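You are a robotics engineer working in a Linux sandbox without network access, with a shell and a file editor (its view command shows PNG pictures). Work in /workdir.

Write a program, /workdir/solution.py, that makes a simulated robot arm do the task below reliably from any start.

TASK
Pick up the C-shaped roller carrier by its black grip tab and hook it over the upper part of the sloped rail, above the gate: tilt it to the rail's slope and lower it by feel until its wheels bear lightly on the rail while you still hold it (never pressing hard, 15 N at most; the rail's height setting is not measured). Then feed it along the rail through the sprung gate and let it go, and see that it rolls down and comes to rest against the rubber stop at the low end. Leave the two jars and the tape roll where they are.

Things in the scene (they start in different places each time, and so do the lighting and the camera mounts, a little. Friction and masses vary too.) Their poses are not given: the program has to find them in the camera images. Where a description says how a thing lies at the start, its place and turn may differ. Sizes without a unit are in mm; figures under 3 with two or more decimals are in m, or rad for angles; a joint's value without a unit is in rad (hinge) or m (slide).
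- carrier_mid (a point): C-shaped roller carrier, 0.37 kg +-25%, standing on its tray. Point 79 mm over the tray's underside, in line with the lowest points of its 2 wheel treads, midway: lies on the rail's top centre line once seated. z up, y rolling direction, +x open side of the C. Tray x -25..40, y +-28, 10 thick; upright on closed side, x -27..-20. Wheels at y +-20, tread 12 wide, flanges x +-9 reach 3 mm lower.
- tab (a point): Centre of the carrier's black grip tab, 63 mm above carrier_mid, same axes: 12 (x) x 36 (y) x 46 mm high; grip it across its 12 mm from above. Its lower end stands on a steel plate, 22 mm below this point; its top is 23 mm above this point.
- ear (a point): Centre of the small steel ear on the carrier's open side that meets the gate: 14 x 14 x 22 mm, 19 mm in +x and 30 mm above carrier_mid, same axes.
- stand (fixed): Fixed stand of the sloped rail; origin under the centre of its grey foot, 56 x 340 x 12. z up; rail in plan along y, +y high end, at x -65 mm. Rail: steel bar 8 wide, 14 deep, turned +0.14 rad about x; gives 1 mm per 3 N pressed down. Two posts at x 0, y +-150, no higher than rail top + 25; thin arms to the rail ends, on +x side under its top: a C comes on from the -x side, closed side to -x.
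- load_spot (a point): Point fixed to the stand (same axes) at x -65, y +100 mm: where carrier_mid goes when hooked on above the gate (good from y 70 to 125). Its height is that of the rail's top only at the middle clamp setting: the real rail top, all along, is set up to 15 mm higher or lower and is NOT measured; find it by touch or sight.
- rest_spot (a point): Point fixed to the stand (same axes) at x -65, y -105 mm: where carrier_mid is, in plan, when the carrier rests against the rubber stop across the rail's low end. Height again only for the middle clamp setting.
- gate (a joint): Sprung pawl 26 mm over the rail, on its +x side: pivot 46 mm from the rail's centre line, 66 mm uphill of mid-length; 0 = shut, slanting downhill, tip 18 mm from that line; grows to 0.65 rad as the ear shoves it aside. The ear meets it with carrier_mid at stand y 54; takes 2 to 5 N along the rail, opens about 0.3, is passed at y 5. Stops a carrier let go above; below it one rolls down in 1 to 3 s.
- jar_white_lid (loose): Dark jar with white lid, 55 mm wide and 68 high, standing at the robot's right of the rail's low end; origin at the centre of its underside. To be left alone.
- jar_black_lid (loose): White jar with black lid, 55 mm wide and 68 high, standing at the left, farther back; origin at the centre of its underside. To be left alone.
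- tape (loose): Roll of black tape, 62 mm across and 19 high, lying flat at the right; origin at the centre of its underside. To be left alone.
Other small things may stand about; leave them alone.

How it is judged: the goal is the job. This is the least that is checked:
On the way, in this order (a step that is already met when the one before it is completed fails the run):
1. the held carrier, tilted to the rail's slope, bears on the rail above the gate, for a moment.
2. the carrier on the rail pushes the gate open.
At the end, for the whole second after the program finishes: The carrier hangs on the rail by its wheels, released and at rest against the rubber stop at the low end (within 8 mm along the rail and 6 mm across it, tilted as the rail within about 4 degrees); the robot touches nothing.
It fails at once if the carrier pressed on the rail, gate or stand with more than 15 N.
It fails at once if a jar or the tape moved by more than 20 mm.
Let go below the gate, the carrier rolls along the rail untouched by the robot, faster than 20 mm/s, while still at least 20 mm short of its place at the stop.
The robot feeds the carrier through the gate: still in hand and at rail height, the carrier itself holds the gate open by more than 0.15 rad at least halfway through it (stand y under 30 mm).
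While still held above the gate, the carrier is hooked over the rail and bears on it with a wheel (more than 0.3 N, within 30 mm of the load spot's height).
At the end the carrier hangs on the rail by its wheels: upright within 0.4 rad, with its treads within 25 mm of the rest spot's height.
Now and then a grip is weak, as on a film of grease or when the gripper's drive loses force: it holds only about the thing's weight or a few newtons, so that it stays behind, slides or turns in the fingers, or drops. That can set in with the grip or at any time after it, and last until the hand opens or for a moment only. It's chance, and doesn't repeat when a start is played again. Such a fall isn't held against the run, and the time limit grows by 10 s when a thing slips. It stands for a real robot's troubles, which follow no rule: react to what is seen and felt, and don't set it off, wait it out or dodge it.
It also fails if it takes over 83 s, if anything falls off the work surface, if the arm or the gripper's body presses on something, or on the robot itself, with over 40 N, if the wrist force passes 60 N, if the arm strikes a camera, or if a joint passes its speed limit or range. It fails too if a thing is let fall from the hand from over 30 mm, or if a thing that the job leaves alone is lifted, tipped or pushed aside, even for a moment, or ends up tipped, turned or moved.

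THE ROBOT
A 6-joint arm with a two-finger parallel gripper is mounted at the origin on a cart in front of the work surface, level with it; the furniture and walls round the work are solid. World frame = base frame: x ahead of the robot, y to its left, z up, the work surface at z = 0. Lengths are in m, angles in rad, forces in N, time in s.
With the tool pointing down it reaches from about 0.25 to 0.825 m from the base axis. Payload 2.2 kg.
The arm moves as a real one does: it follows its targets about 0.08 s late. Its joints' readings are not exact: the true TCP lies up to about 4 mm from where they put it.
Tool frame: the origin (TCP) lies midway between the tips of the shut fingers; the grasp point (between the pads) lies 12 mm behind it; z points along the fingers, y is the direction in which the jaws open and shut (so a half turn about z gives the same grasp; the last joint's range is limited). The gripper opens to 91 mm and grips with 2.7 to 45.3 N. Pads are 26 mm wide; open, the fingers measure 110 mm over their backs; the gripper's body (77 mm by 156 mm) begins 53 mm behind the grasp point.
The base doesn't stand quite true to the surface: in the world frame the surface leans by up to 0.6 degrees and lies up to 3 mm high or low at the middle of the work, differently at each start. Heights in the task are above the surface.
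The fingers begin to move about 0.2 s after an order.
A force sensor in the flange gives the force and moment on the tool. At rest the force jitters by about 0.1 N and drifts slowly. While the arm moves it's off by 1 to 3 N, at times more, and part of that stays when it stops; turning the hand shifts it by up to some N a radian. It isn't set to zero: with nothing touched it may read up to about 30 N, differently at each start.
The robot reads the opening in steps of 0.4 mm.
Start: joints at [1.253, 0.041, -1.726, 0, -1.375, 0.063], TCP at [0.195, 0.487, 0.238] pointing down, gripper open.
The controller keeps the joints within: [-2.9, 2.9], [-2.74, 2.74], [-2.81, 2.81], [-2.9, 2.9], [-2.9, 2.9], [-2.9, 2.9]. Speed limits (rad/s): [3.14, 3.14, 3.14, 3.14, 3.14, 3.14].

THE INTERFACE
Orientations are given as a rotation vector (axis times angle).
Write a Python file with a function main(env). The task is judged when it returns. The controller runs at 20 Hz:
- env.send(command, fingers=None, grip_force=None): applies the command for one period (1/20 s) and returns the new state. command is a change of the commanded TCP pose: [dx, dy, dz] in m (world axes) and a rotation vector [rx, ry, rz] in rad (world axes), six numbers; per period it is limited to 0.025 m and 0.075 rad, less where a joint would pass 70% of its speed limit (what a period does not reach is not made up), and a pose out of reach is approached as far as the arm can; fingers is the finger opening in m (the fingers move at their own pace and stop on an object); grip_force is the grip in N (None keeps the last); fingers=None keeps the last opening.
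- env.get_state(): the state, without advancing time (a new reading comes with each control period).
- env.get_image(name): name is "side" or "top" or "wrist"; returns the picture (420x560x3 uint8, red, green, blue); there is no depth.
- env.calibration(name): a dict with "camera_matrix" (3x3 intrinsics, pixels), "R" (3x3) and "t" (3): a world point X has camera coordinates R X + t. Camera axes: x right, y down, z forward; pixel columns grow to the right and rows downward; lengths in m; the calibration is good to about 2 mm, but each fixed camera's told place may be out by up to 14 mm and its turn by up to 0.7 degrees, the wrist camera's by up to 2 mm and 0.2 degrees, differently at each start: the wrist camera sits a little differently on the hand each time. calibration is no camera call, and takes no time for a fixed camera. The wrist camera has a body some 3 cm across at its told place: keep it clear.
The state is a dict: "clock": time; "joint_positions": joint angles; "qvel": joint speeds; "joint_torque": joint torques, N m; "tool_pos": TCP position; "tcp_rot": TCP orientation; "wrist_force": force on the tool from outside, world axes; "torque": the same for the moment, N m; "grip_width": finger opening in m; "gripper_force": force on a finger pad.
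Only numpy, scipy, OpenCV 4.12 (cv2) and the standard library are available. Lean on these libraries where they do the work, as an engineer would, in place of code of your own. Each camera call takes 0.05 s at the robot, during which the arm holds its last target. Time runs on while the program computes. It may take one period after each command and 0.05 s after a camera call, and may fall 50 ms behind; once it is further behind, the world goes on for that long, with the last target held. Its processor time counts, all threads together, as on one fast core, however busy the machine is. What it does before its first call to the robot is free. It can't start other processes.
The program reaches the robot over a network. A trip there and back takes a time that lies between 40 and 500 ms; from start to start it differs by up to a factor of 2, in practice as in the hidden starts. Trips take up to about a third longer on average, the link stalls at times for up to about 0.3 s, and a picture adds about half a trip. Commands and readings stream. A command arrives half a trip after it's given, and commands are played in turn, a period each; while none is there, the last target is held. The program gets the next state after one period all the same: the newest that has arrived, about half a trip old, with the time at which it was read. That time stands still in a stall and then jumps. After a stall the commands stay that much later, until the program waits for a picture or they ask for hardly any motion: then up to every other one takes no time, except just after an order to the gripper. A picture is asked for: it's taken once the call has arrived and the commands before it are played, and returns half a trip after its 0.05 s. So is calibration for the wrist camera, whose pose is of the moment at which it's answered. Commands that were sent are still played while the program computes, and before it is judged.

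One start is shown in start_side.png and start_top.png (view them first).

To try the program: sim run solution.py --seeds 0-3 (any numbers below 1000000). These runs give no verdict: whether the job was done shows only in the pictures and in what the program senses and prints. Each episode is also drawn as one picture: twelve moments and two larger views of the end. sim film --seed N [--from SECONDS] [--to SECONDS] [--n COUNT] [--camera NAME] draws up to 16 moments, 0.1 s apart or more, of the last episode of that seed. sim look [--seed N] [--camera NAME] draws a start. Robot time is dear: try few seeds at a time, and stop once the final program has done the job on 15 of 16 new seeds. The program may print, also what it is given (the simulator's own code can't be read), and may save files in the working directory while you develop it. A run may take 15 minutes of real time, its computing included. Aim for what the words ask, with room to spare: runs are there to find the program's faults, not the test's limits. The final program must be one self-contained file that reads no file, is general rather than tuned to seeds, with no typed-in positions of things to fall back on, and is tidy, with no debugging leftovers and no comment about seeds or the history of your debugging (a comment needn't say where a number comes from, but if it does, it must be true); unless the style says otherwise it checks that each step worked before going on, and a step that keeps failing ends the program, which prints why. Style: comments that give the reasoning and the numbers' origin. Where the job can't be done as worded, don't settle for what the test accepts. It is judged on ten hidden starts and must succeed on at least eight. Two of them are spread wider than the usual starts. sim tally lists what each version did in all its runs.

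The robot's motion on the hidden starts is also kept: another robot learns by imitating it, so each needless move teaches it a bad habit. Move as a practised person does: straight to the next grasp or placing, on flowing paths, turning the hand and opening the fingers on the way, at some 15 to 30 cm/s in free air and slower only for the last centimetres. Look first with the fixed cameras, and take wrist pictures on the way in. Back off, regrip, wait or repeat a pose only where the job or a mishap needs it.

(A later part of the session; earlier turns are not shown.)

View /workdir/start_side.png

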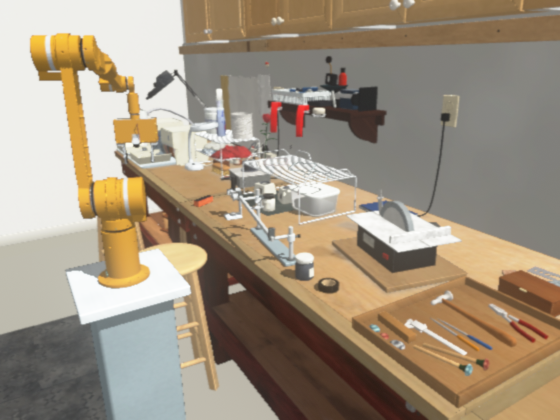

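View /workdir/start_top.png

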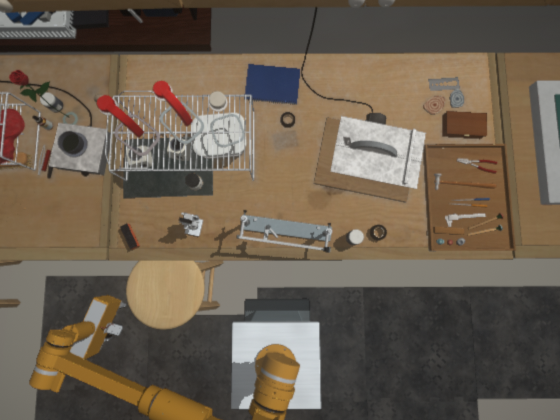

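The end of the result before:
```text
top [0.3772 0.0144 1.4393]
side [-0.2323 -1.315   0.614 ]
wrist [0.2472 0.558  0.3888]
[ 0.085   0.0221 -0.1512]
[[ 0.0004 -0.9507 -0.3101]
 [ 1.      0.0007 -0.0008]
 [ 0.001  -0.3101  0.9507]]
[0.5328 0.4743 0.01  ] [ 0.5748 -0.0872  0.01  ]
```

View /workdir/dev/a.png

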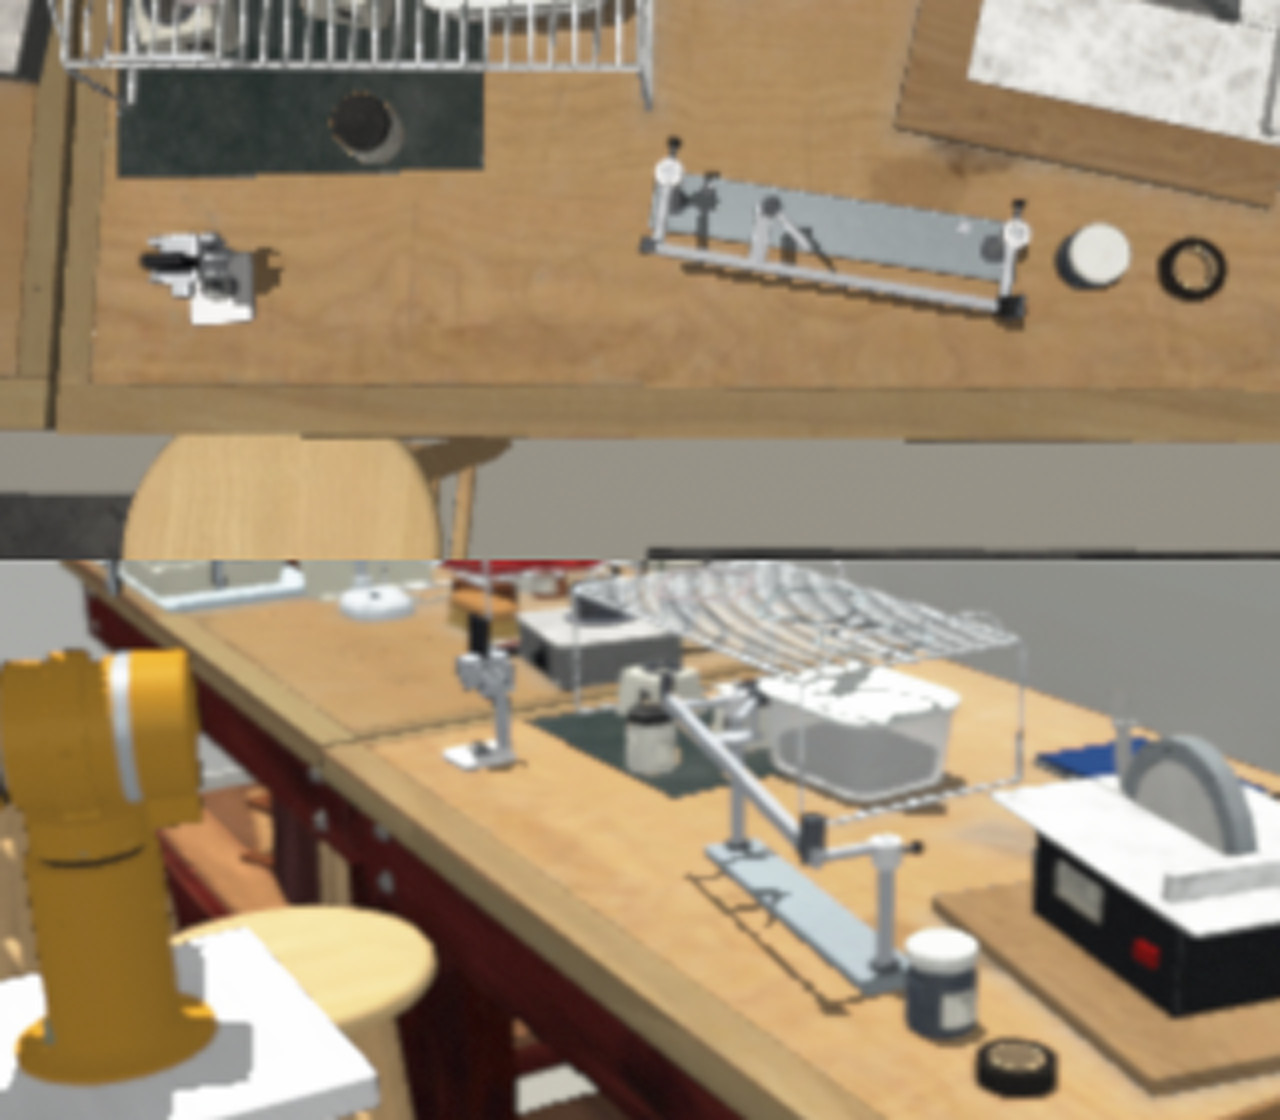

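```bash
cd /workdir; cat > dev/p1.py <<'E'
import numpy as np, cv2, pickle, time
from scipy.spatial.transform import Rotation as Ro
def down(psi,tilt=0): return Ro.from_euler('z',psi)*Ro.from_euler('y',tilt)*Ro.from_euler('x',np.pi)
def main(env):
    s=env.get_state(); P=[s['tool_pos'].copy(),Ro.from_rotvec(s['tcp_rot'])]; log=[];shots=[]
    def go(p,R):
        p=np.array(p);p0,R0=P;w=(R*R0.inv()).as_rotvec()
        n=int(max(np.linalg.norm(p-p0)/.01,np.linalg.norm(w)/.038,6));l=0
        for i in range(1,n+1):
            u=i/n;u=u**3*(10-15*u+6*u*u)
            log.append(env.send(np.r_[(p-p0)*(u-l),w*(u-l)]));l=u
        P[:]=p,R
        for i in range(4): log.append(env.send(np.zeros(6)))
    def shot():
        im=env.get_image('wrist');c=env.calibration('wrist');s=env.get_state();shots.append((im,c,s))
        print(len(shots)-1,s['clock'],np.round((s['tool_pos']-P[0])*1e3,2),np.round((Ro.from_rotvec(s['tcp_rot'])*P[1].inv()).as_rotvec(),4),np.round(s['joint_positions'],2),np.round(s['wrist_force'],2))
    shot()
    h=np.pi/2
    for p,R in [([.54,.47,.25],down(h)),([.54,.47,.2],down(h)),([.54,.51,.19],down(h,.5)),([.54,.53,.17],down(h,.8)),([.54,.47,.22],down(h)),([.54,.46,.22],down(0)),([.54,.45,.22],down(-h)),([.47,.46,.22],down(-h)*Ro.from_euler('x',0)),
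       ([.45,.46,.20],Ro.from_euler('y',-.7)*down(-h)),([.47,.3,.28],down(-h)),
       ([.5,.05,.3],down(-h)),([.48,.03,.24],down(-h,.14)),([.52,-.1,.24],down(-h,.14)),([.42,.0,.25],Ro.from_euler('y',-.6)*down(-h)),([.42,-.15,.23],Ro.from_euler('y',-.6)*down(-h)),([.5,-.08,.4],down(0))]:
        go(p,R);shot()
    pickle.dump((log,shots),open('/workdir/dev/p1.pkl','wb'))
E
sim run dev/p1.py --seeds 0; python3 -c "
import pickle,cv2,numpy as np
l,s=pickle.load(open('dev/p1.pkl','rb'))
im=[x[0][:,:,::-1] for x in s[1:]]
cv2.imwrite('dev/a.png',np.vstack([np.hstack(im[i:i+3]) for i in (0,3,6)]))
cv2.imwrite('dev/b.png',np.vstack([np.hstack(im[i:i+3]) for i in (10,13)]))"
```

View /workdir/dev/a.png

View /workdir/dev/b.png

```text
seed 0: ran (23.42 s, 0.06 s of it while the program computed)
  peaks (forces smoothed over 0.04 s; joint_speed as a share of its limit): {'wrist_N': 2.62, 'joint_speed': 0.71}
  printed:
    0 0.1333 [ 0.   -0.02 -0.02] [-0.0001 -0.     -0.    ] [ 1.25  0.04 -1.73  0.   -1.37  0.06] [  8.95  17.38 -29.26]
    1 2.1917 [0.19 0.26 1.3 ] [ 0.0015 -0.0013  0.0003] [ 0.76  0.53 -1.11  0.   -1.5  -0.81] [  6.74  17.84 -29.87]
    2 2.85 [0.81 1.27 1.96] [ 0.0025 -0.001   0.0002] [ 0.76  0.55 -1.18  0.   -1.41 -0.81] [  6.8   17.27 -29.44]
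    3 3.8583 [ 0.79 -1.62 -2.83] [-0.0013  0.0041 -0.0025] [ 0.91  1.   -0.61 -0.31 -1.92 -0.71] [  6.79  16.46 -31.98]
    4 4.5667 [ 1.96 -6.39  9.41] [ 0.1101 -0.0039  0.0076] [ 0.96  1.39 -0.04 -0.5  -2.24 -0.83] [  7.1   16.05 -32.68]
    5 5.9667 [ 1.4  -6.02 10.95] [ 0.1082 -0.0094  0.0056] [ 0.72  0.47 -1.23  0.08 -1.37 -0.87] [  7.07  17.51 -28.61]
    6 8.375 [ 1.82 -7.1   7.8 ] [-0.0061 -0.1068  0.0029] [ 0.78  0.45 -1.27 -0.08 -1.35  0.79] [ 13.13  13.07 -29.15]
    7 10.7833 [ 1.94 -7.    8.2 ] [-0.1079  0.0062  0.0034] [ 0.76  0.56 -1.13 -0.07 -1.54  2.34] [  8.82   7.18 -28.65]
    8 11.4917 [ 3.61 -7.41  8.54] [-0.1072  0.0074  0.0003] [ 0.84  0.44 -1.29 -0.07 -1.5   2.42] [  8.87   7.23 -29.2 ]
    9 12.7417 [ 28.33 -16.66  33.9 ] [-0.1036  0.0681 -0.0148] [ 1.04  0.17 -1.77 -0.69 -1.06  2.9 ] [  9.03   7.37 -28.17]
    10 14.0 [ 29.28 -19.13  33.07] [-0.091   0.0667  0.0499] [ 0.59  0.22 -1.39 -0.04 -1.64  2.11] [  9.1    7.63 -28.96]
    11 15.6083 [ 28.8  -16.89  33.56] [-0.0896  0.0684  0.0541] [ 0.17  0.08 -1.51 -0.08 -1.63  1.68] [  9.18   7.08 -29.26]
    12 16.2667 [ 27.66 -18.52  31.99] [-0.0923  0.0628  0.0618] [ 0.06  0.04 -1.66  0.05 -1.51  1.57] [  9.25   6.98 -29.28]
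    13 17.275 [ 28.94 -17.04  34.11] [-0.0895  0.057   0.0621] [-0.17  0.17 -1.51  0.04 -1.53  1.34] [  9.39   7.51 -29.83]
    14 18.425 [ 29.7  -17.39  35.88] [-0.1045  0.0656 -0.007 ] [ 0.14 -0.6  -2.24 -0.2  -0.99  1.75] [  8.95   6.96 -27.9 ]
    15 19.5333 [ 27.98 -17.4   31.43] [-0.1048  0.0714 -0.0068] [-0.34 -0.5  -2.2   0.1  -0.91  1.16] [  9.21   7.38 -28.35]
    16 22.0417 [ 28.95 -17.29  33.63] [-0.0673 -0.0909  0.0535] [-0.09 -0.01 -1.41 -0.06 -1.65 -0.15] [ 13.18  13.86 -29.19]
seed 0 drawn, picture: /workdir/pics/film_2_0.png
1 run
```

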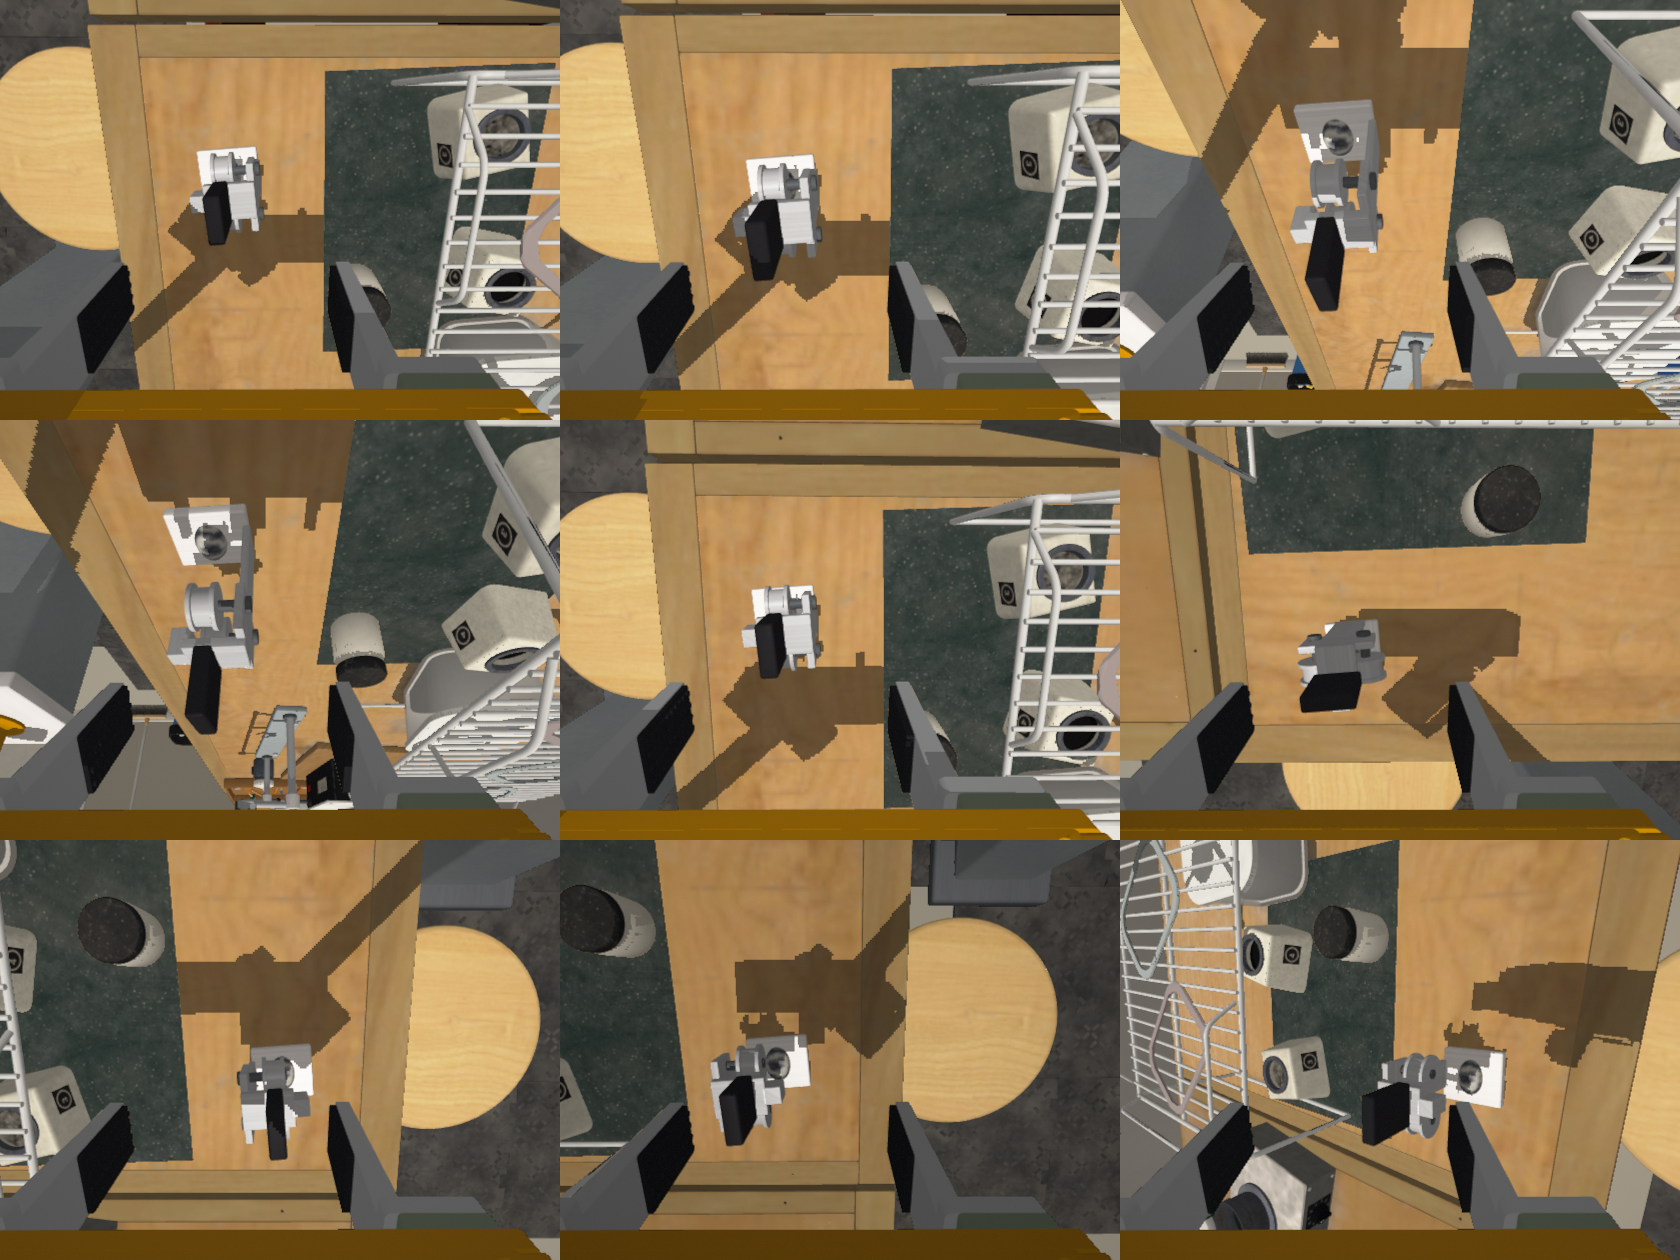

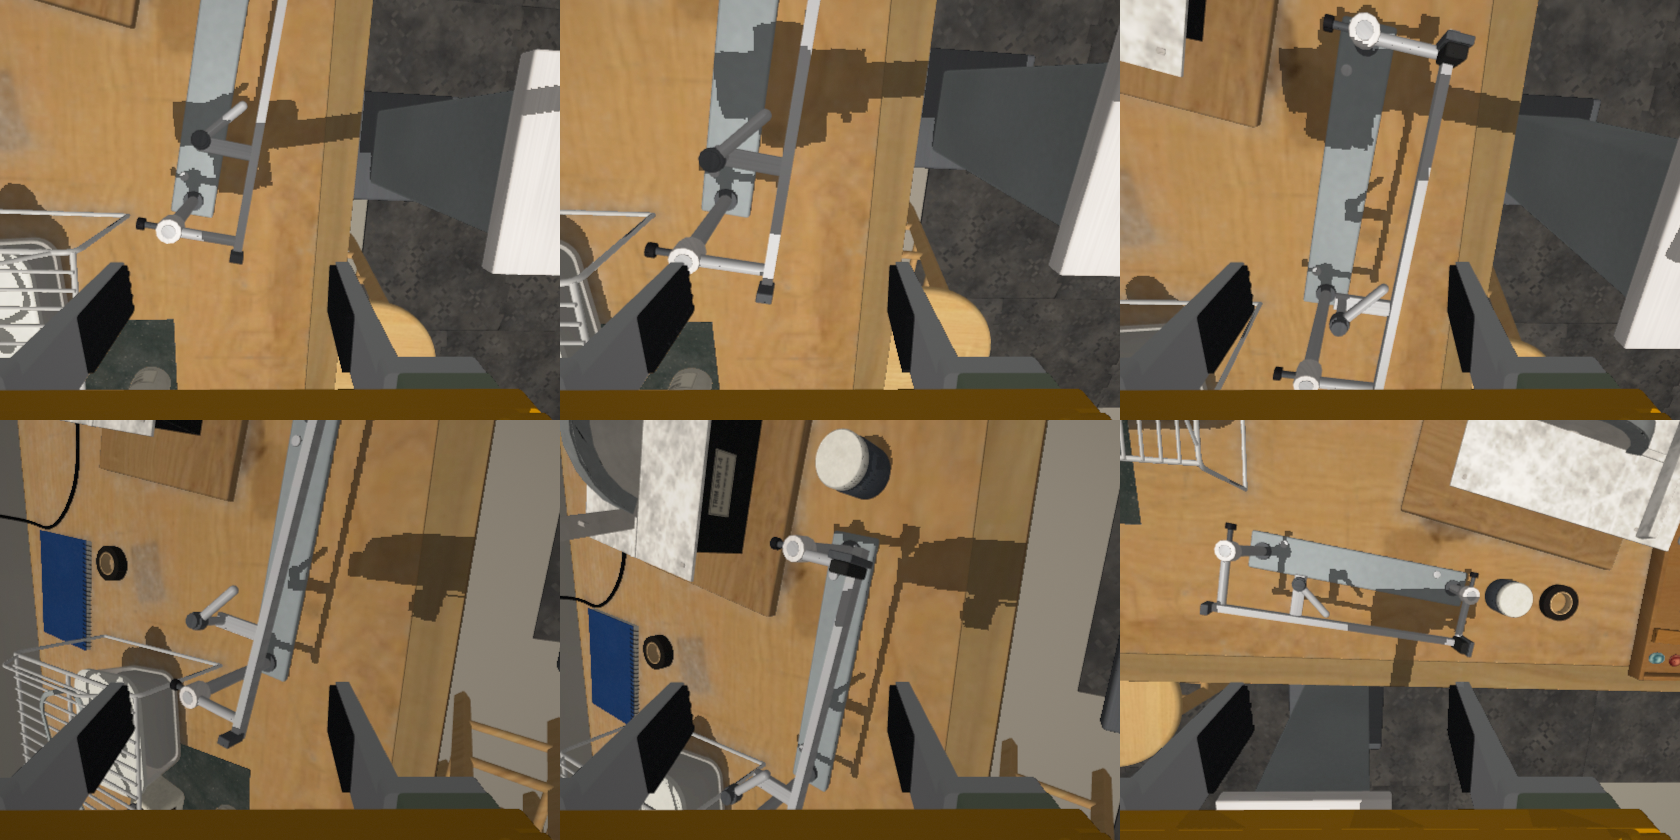

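```bash
cd /workdir; python3 -c "
import pickle,cv2,numpy as np
l,s=pickle.load(open('dev/p1.pkl','rb'))
def cr(i,u,v): 
    a=s[i][0][v:v+230,u:u+150,::-1]; a=(255*(a/255.)**.8).astype('uint8'); return cv2.resize(a,None,fx=4,fy=4,interpolation=cv2.INTER_CUBIC)
cv2.imwrite('dev/a.png',np.vstack([np.hstack([cr(2,150,100),cr(3,140,90),cr(4,140,80)]),np.hstack([cr(6,150,130),cr(8,125,130),cr(9,235,130)])]))
"
```

View /workdir/dev/a.png

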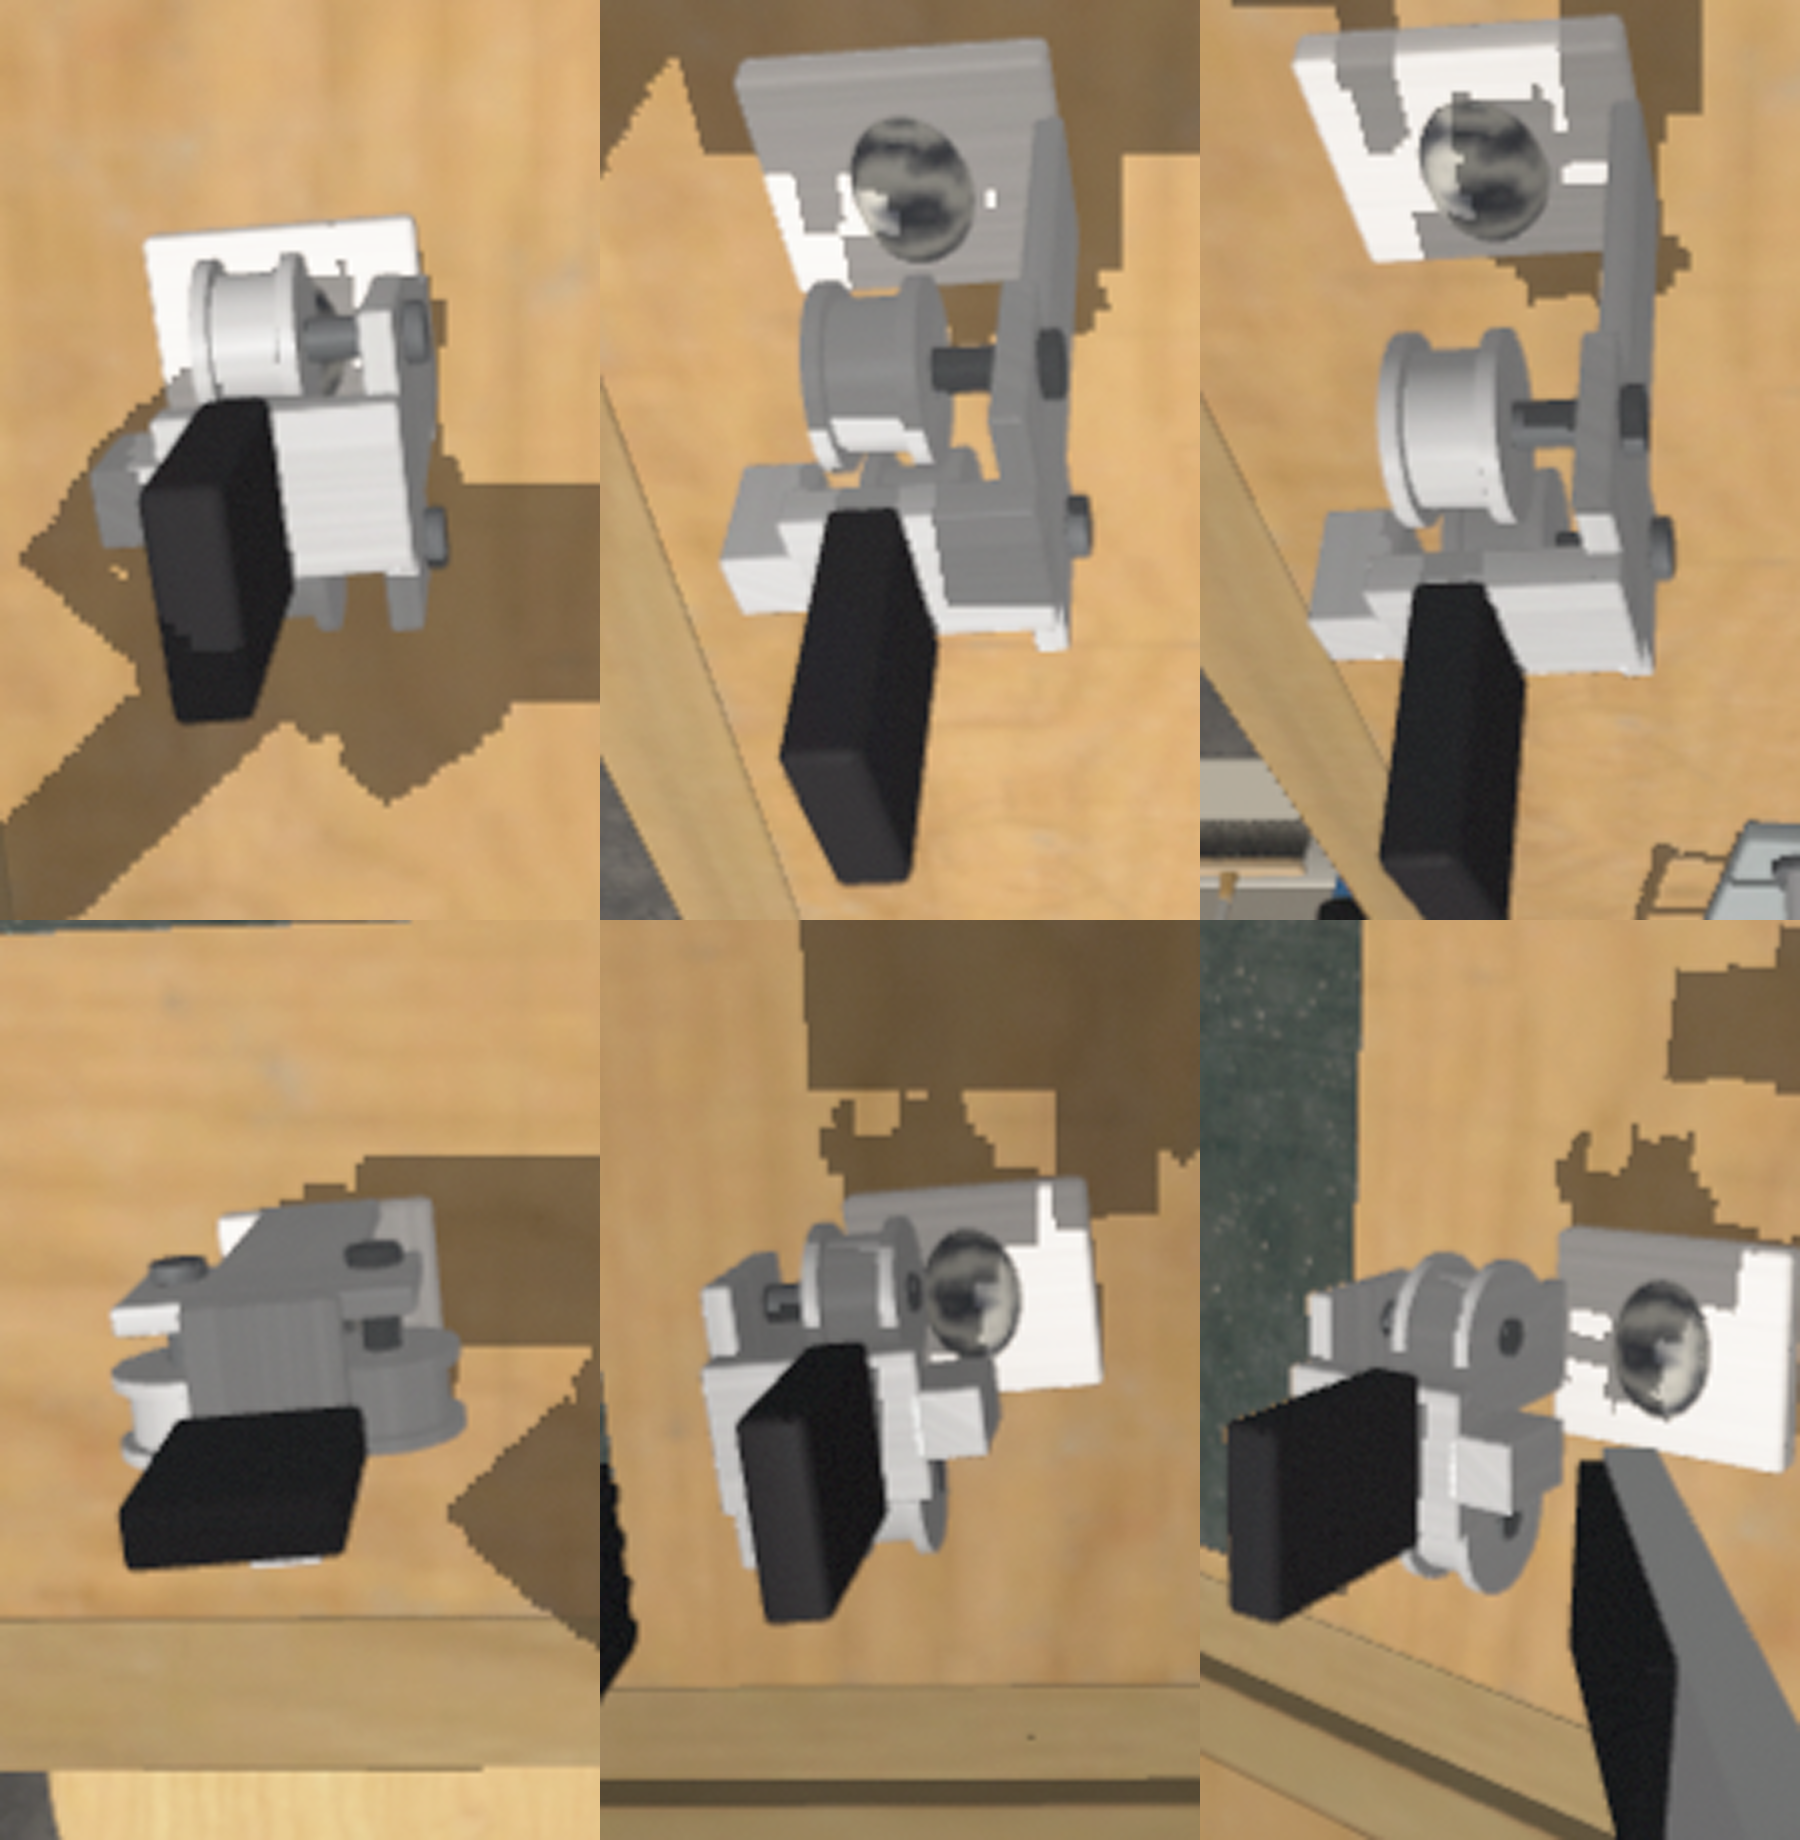

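```bash
cd /workdir; cat > dev/vis.py <<'E'
import cv2
import numpy as np
from scipy.optimize import least_squares
from scipy.spatial.transform import Rotation

MM = 1e-3


# ---------------------------------------------------------------- poses
def pose(p=(0, 0, 0), rotvec=(0, 0, 0)):
    T = np.eye(4)
    T[:3, :3] = cv2.Rodrigues(np.array(rotvec, float))[0]
    T[:3, 3] = p
    return T


def apply(T, points):
    return np.asarray(points) @ T[:3, :3].T + T[:3, 3]


def turn_of(T):
    return Rotation.from_matrix(T[:3, :3]).as_rotvec()


def heading(T):
    return np.arctan2(T[1, 0], T[0, 0])


inv = np.linalg.inv
norm = np.linalg.norm


# ---------------------------------------------------------------- solid models
class Solid:
    """A convex prism: `outline` (mm, anticlockwise) drawn out over `span` along `axis`.

    `weight` says how far its edges are trusted in a fit; with 0 it only hides others.
    """

    def __init__(self, outline, span, axis, dark=False, weight=1.0, T=np.eye(4)):
        n = len(outline)
        corners = np.array([[a, b, c] for c in span for a, b in outline]) * MM
        sides = np.roll(outline, -1, 0) - np.asarray(outline, float)
        normals = np.vstack([np.c_[sides[:, 1], -sides[:, 0], np.zeros(n)], [0, 0, -1], [0, 0, 1]])
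        normals /= norm(normals, axis=1)[:, None]
        self.corners = apply(T, np.roll(corners, axis + 1, 1))
        self.normals = np.roll(normals, axis + 1, 1) @ T[:3, :3].T
        self.offsets = (self.corners @ self.normals.T).max(0)
        self.dark, self.weight = dark, weight
        # An edge is two corners, its two faces, and whether it is only a facet of a round side.
        self.edges = np.array([edge for i in range(n) for edge in (
            (i, (i + 1) % n, i, n, 0), (n + i, n + (i + 1) % n, i, n + 1, 0),
            (i, n + i, (i - 1) % n, i, n > 4))])


def box(x, y, z, **kw):
    return Solid([(x[0], y[0]), (x[1], y[0]), (x[1], y[1]), (x[0], y[1])], z, 2, **kw)


def cylinder(centre, radius, span, axis, **kw):
    a = np.arange(20) * np.pi / 10
    return Solid(np.c_[np.cos(a), np.sin(a)] * radius + centre, span, axis, **kw)


class Model:
    """Rigidly joined solids."""

    def __init__(self, solids):
        self.solids = solids
        self.normals = np.vstack([s.normals for s in solids])
        self.offsets = np.concatenate([s.offsets for s in solids])
        self.first_face = np.cumsum([0] + [len(s.offsets) for s in solids[:-1]])

    def hides(self, eye, points):
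        """Which of the points lie behind or inside the model as seen from `eye` (its frame)."""
        rate = (points - eye) @ self.normals.T
        rate[np.abs(rate) < 1e-12] = 1e-12
        t = (self.offsets - 0.2 * MM - self.normals @ eye) / rate
        enter = np.maximum.reduceat(np.where(rate < 0, t, 0), self.first_face, 1)
        leave = np.minimum.reduceat(np.where(rate > 0, t, 1), self.first_face, 1)
        return (enter < leave).any(1)

    def outline(self, eye, step):
        """Points on the visible edges: place, direction, solid's centre, weight, darkness."""
        rows = []
        for s in self.solids:
            front = s.normals @ eye > s.offsets
            e = s.edges[front[s.edges[:, 2]] != front[s.edges[:, 3]]]
            if s.weight == 0 or not len(e):
                continue
            a, d = s.corners[e[:, 0]], s.corners[e[:, 1]] - s.corners[e[:, 0]]
            count = np.maximum(1, np.round(norm(d, axis=1) / step)).astype(int)
            k = np.repeat(np.arange(len(e)), count)
            share = (np.arange(len(k)) - (np.cumsum(count) - count)[k] + 0.5) / count[k]
            rows.append(np.c_[a[k] + d[k] * share[:, None], (d / norm(d, axis=1)[:, None])[k],
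                              np.tile([*s.corners.mean(0), s.weight, s.dark], (len(k), 1))])
        rows = np.vstack(rows)
        return rows[~self.hides(eye, rows[:, :3])]


# ---------------------------------------------------------------- pictures
class View:
    """A picture with its camera."""

    def __init__(self, image, K, world_to_camera):
        self.rgb = image.astype(np.float32)
        self.K, self.T = K, world_to_camera
        self.eye = inv(world_to_camera)[:3, 3]

    def project(self, points):
        q = apply(self.T, points) @ self.K.T
        return q[..., :2] / np.maximum(q[..., 2:], 1e-3)

    def on_level(self, pixel, z):
        ray = self.T[:3, :3].T @ inv(self.K) @ [*pixel, 1]
        return self.eye + ray * (z - self.eye[2]) / ray[2]


def find_edges(view, model, T, reach, others=()):
    """Look up to `reach` pixels across the model's outline for the picture's edges."""
    eye = apply(inv(T), view.eye)
    rows = model.outline(eye, 3.5 * norm(eye) / view.K[0, 0])
    for other, To in others:
        rows = rows[~other.hides(apply(inv(To), view.eye), apply(inv(To) @ T, rows[:, :3]))]
    px = view.project(apply(T, rows[:, :3]))
    along = view.project(apply(T, rows[:, :3] + MM * rows[:, 3:6])) - px
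    along /= norm(along, axis=1)[:, None] + 1e-9
    out = along[:, ::-1] * [1, -1]
    out *= np.sign(((px - view.project(apply(T, rows[:, 6:9]))) * out).sum(1))[:, None]
    keep = ((px > 4) & (px < np.array(view.rgb.shape[1::-1]) - 5)).all(1)
    rows, px, along, out = rows[keep], px[keep], along[keep], out[keep]
    if not len(rows):
        return rows[:, :3], out, px, rows[:, 9], rows[:, 9]
    s = np.arange(-reach - 2, reach + 2.1, 0.5)
    grid = px[:, None] + s[None, :, None] * out[:, None]
    profile = sum(cv2.remap(view.rgb, (grid + k * along[:, None]).astype(np.float32), None,
                            cv2.INTER_LINEAR, borderMode=cv2.BORDER_REPLICATE) for k in (-1, 0, 1)) / 3
    # A shadow changes only brightness, so a change of hue (steel to wood) counts for more.
    log = np.log(profile + 12)
    change = log[:, 4:] - log[:, :-4]
    brighter, redder = change.mean(2), change[..., 0] - change[..., 2]
    strength = np.where(rows[:, 10:11] > 0, np.maximum(brighter, 0),
                        np.hypot(0.5 * np.minimum(np.abs(brighter), 0.7), 1.5 * np.maximum(redder, 0)))
    s, strength = s[4:-4], strength[:, 2:-2]
    best = np.argmax(strength * np.exp(-0.5 * (s / (0.8 * reach)) ** 2), 1)
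    # The edge itself is at the centroid of the plain colour gradient round that peak.
    slope = norm(profile[:, 2:] - profile[:, :-2], axis=2)
    i, window = np.arange(len(rows)), np.arange(-3, 4)
    w = slope[i[:, None], best[:, None] + 3 + window] ** 2 + 1e-6
    shift = s[best] + 0.5 * (w * window).sum(1) / w.sum(1)
    clear = np.clip((strength[i, best] - 0.04) / 0.25, 0, 1)
    return rows[:, :3], out, px + shift[:, None] * out, rows[:, 9], clear


def fit(scene, sigma, reaches=(8, 5, 3, 2), start=None):
    """Fit the parameters of `scene` to the pictures' edges.

    scene(q) lists (view, model, pose, [(model, pose) that may hide it]); `sigma` is how far
    each parameter is expected to be from 0. Returns q and each entry's share of edges found.
    """
    sigma = np.asarray(sigma, float)
    q = np.zeros(len(sigma)) if start is None else start / sigma
    for reach in reaches:
        found = [find_edges(view, model, T, reach, others) for view, model, T, others in scene(q * sigma)]
        weight = np.concatenate([f[3] * f[4] for f in found])

        def misses(q):
            return [((view.project(apply(T, f[0])) - f[2]) * f[1]).sum(1)
                    for (view, _, T, _), f in zip(scene(q * sigma), found)]

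        # Gauss-Newton with Cauchy weights; the prior holds what the picture doesn't show.
        r = np.concatenate(misses(q))
        J = np.array([np.concatenate(misses(q + d)) - r for d in 1e-3 * np.eye(len(q))]).T / 1e-3
        dq = np.zeros(len(q))
        for scale in np.geomspace(reach / 2, max(0.5, reach / 5), 6):
            w = weight / (1 + ((r + J @ dq) / scale) ** 2) / (1 + scale ** 2)
            dq = -np.linalg.solve(J.T * w @ J + np.eye(len(q)), J.T * w @ r + q)
        q = q + dq
    shares = [float((f[3] * (f[4] > 0.25) * (np.abs(m) < 1)).sum() / (f[3].sum() + 5))
              for f, m in zip(found, misses(q))]
    return q * sigma, shares
E
cat > dev/dv.py <<'E'
import sys;sys.path.insert(0,'/workdir/dev')
import numpy as np,cv2,pickle
np.set_printoptions(precision=4,suppress=True,linewidth=160)
def mk(V,im,c):
    T=np.eye(4);T[:3,:3]=c['R'];T[:3,3]=c['t'];return V.View(im,c['camera_matrix'],T)
def draw(V,view,items,z=4,size=(150,200),centre=None):
    im=cv2.resize((255*(view.rgb[:,:,::-1]/255)**.8).astype('uint8'),None,fx=z,fy=z,interpolation=cv2.INTER_CUBIC);al=[]
    for m,T in items:
        r=m.outline(V.apply(V.inv(T),view.eye),.0012*max(1,V.norm(view.eye-T[:3,3])/.3)*4/z);p=view.project(V.apply(T,r[:,:3]));al.append(p)
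        for u in p:
            if abs(u).max()<2000: cv2.circle(im,tuple(np.round((u+.5)*z-.5).astype(int)),1,(0,0,255),-1)
    if size is None: return im
    p=np.vstack(al);c=np.clip((p.min(0)+p.max(0))/2 if centre is None else centre,np.array(size)/2,np.array([560,420])-np.array(size)/2)
    u,v=(c-np.array(size)/2).astype(int)*z
    return im[v:v+size[1]*z,u:u+size[0]*z]
def tile(ims,n,f='/workdir/dev/a.png'):
    ims=ims+[ims[0]*0]*(-len(ims)%n);cv2.imwrite(f,np.vstack([np.hstack(ims[i:i+n]) for i in range(0,len(ims),n)]))
E
cat > dev/m1.py <<'E'
from dv import *
import vis as V
from vis import *
l,s=pickle.load(open('/workdir/dev/p1.pkl','rb'))
vs=[mk(V,x[0],x[1]) for x in s]
def car(r=13,bar=32,b0=3,b1=23,up=15,pl=15,p0=33,w=1):
    S=[box((-25,40),(-28,28),(-79,-69)),box((-6,6),(-18,18),(41,86),dark=True),box((12,26),(-7,7),(19,41)),
     box((-27,-20),(-up,up),(-69,41),weight=w),box((-27,-20),(-bar,bar),(b0,b1),weight=w),box((-27,12),(-pl,pl),(p0,41),weight=w)]
    for y in(-20,20): S+=[cylinder((y,r),r,(-6,6),0,weight=w),cylinder((y,r),r+3,(-9,-6),0,weight=w),cylinder((y,r),r+3,(6,9),0,weight=w)]
    return Model(S)
M=car(w=.2)
T0=pose((.545,.475,.079),(0,0,np.pi+.05))
# start from the tab's top
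v=vs[2];T0[:3,3]=v.on_level((150+205/4,100+600/4),.165)-[0,0,.086];print(T0[:3,3])
ims=[]
for i in (2,3,4,6,8,9):
    q,sh=fit(lambda q:[(vs[i],M,T0@pose(q[:3],q[3:]),[])],[.01,.01,.005,.005,.005,.1],(14,10,8,5,3,2,2));print(q,sh)
    ims.append(draw(V,vs[i],[(M,T0@pose(q[:3],q[3:]))],size=(150,230)))
tile(ims,3)
E
cd dev; python3 m1.py
```

View /workdir/dev/a.png

```text
[0.521  0.4725 0.079 ]
[ 0.0022  0.0014 -0.0018 -0.0037 -0.0009  0.02  ] [0.8221757322175733]
[ 0.0012  0.0017  0.0054 -0.0094 -0.0007  0.0083] [0.772535804549284]
[ 0.0016  0.0014  0.0064 -0.01    0.0009  0.0076] [0.7286063569682153]
[ 0.0057 -0.0031 -0.003   0.0016  0.0003  0.0531] [0.7312414733969985]
[ 0.0002 -0.0053 -0.004   0.0051 -0.0007  0.0191] [0.8279689234184239]
[-0.0029 -0.0041 -0.0005  0.006  -0.003   0.0254] [0.7899590163934426]
```

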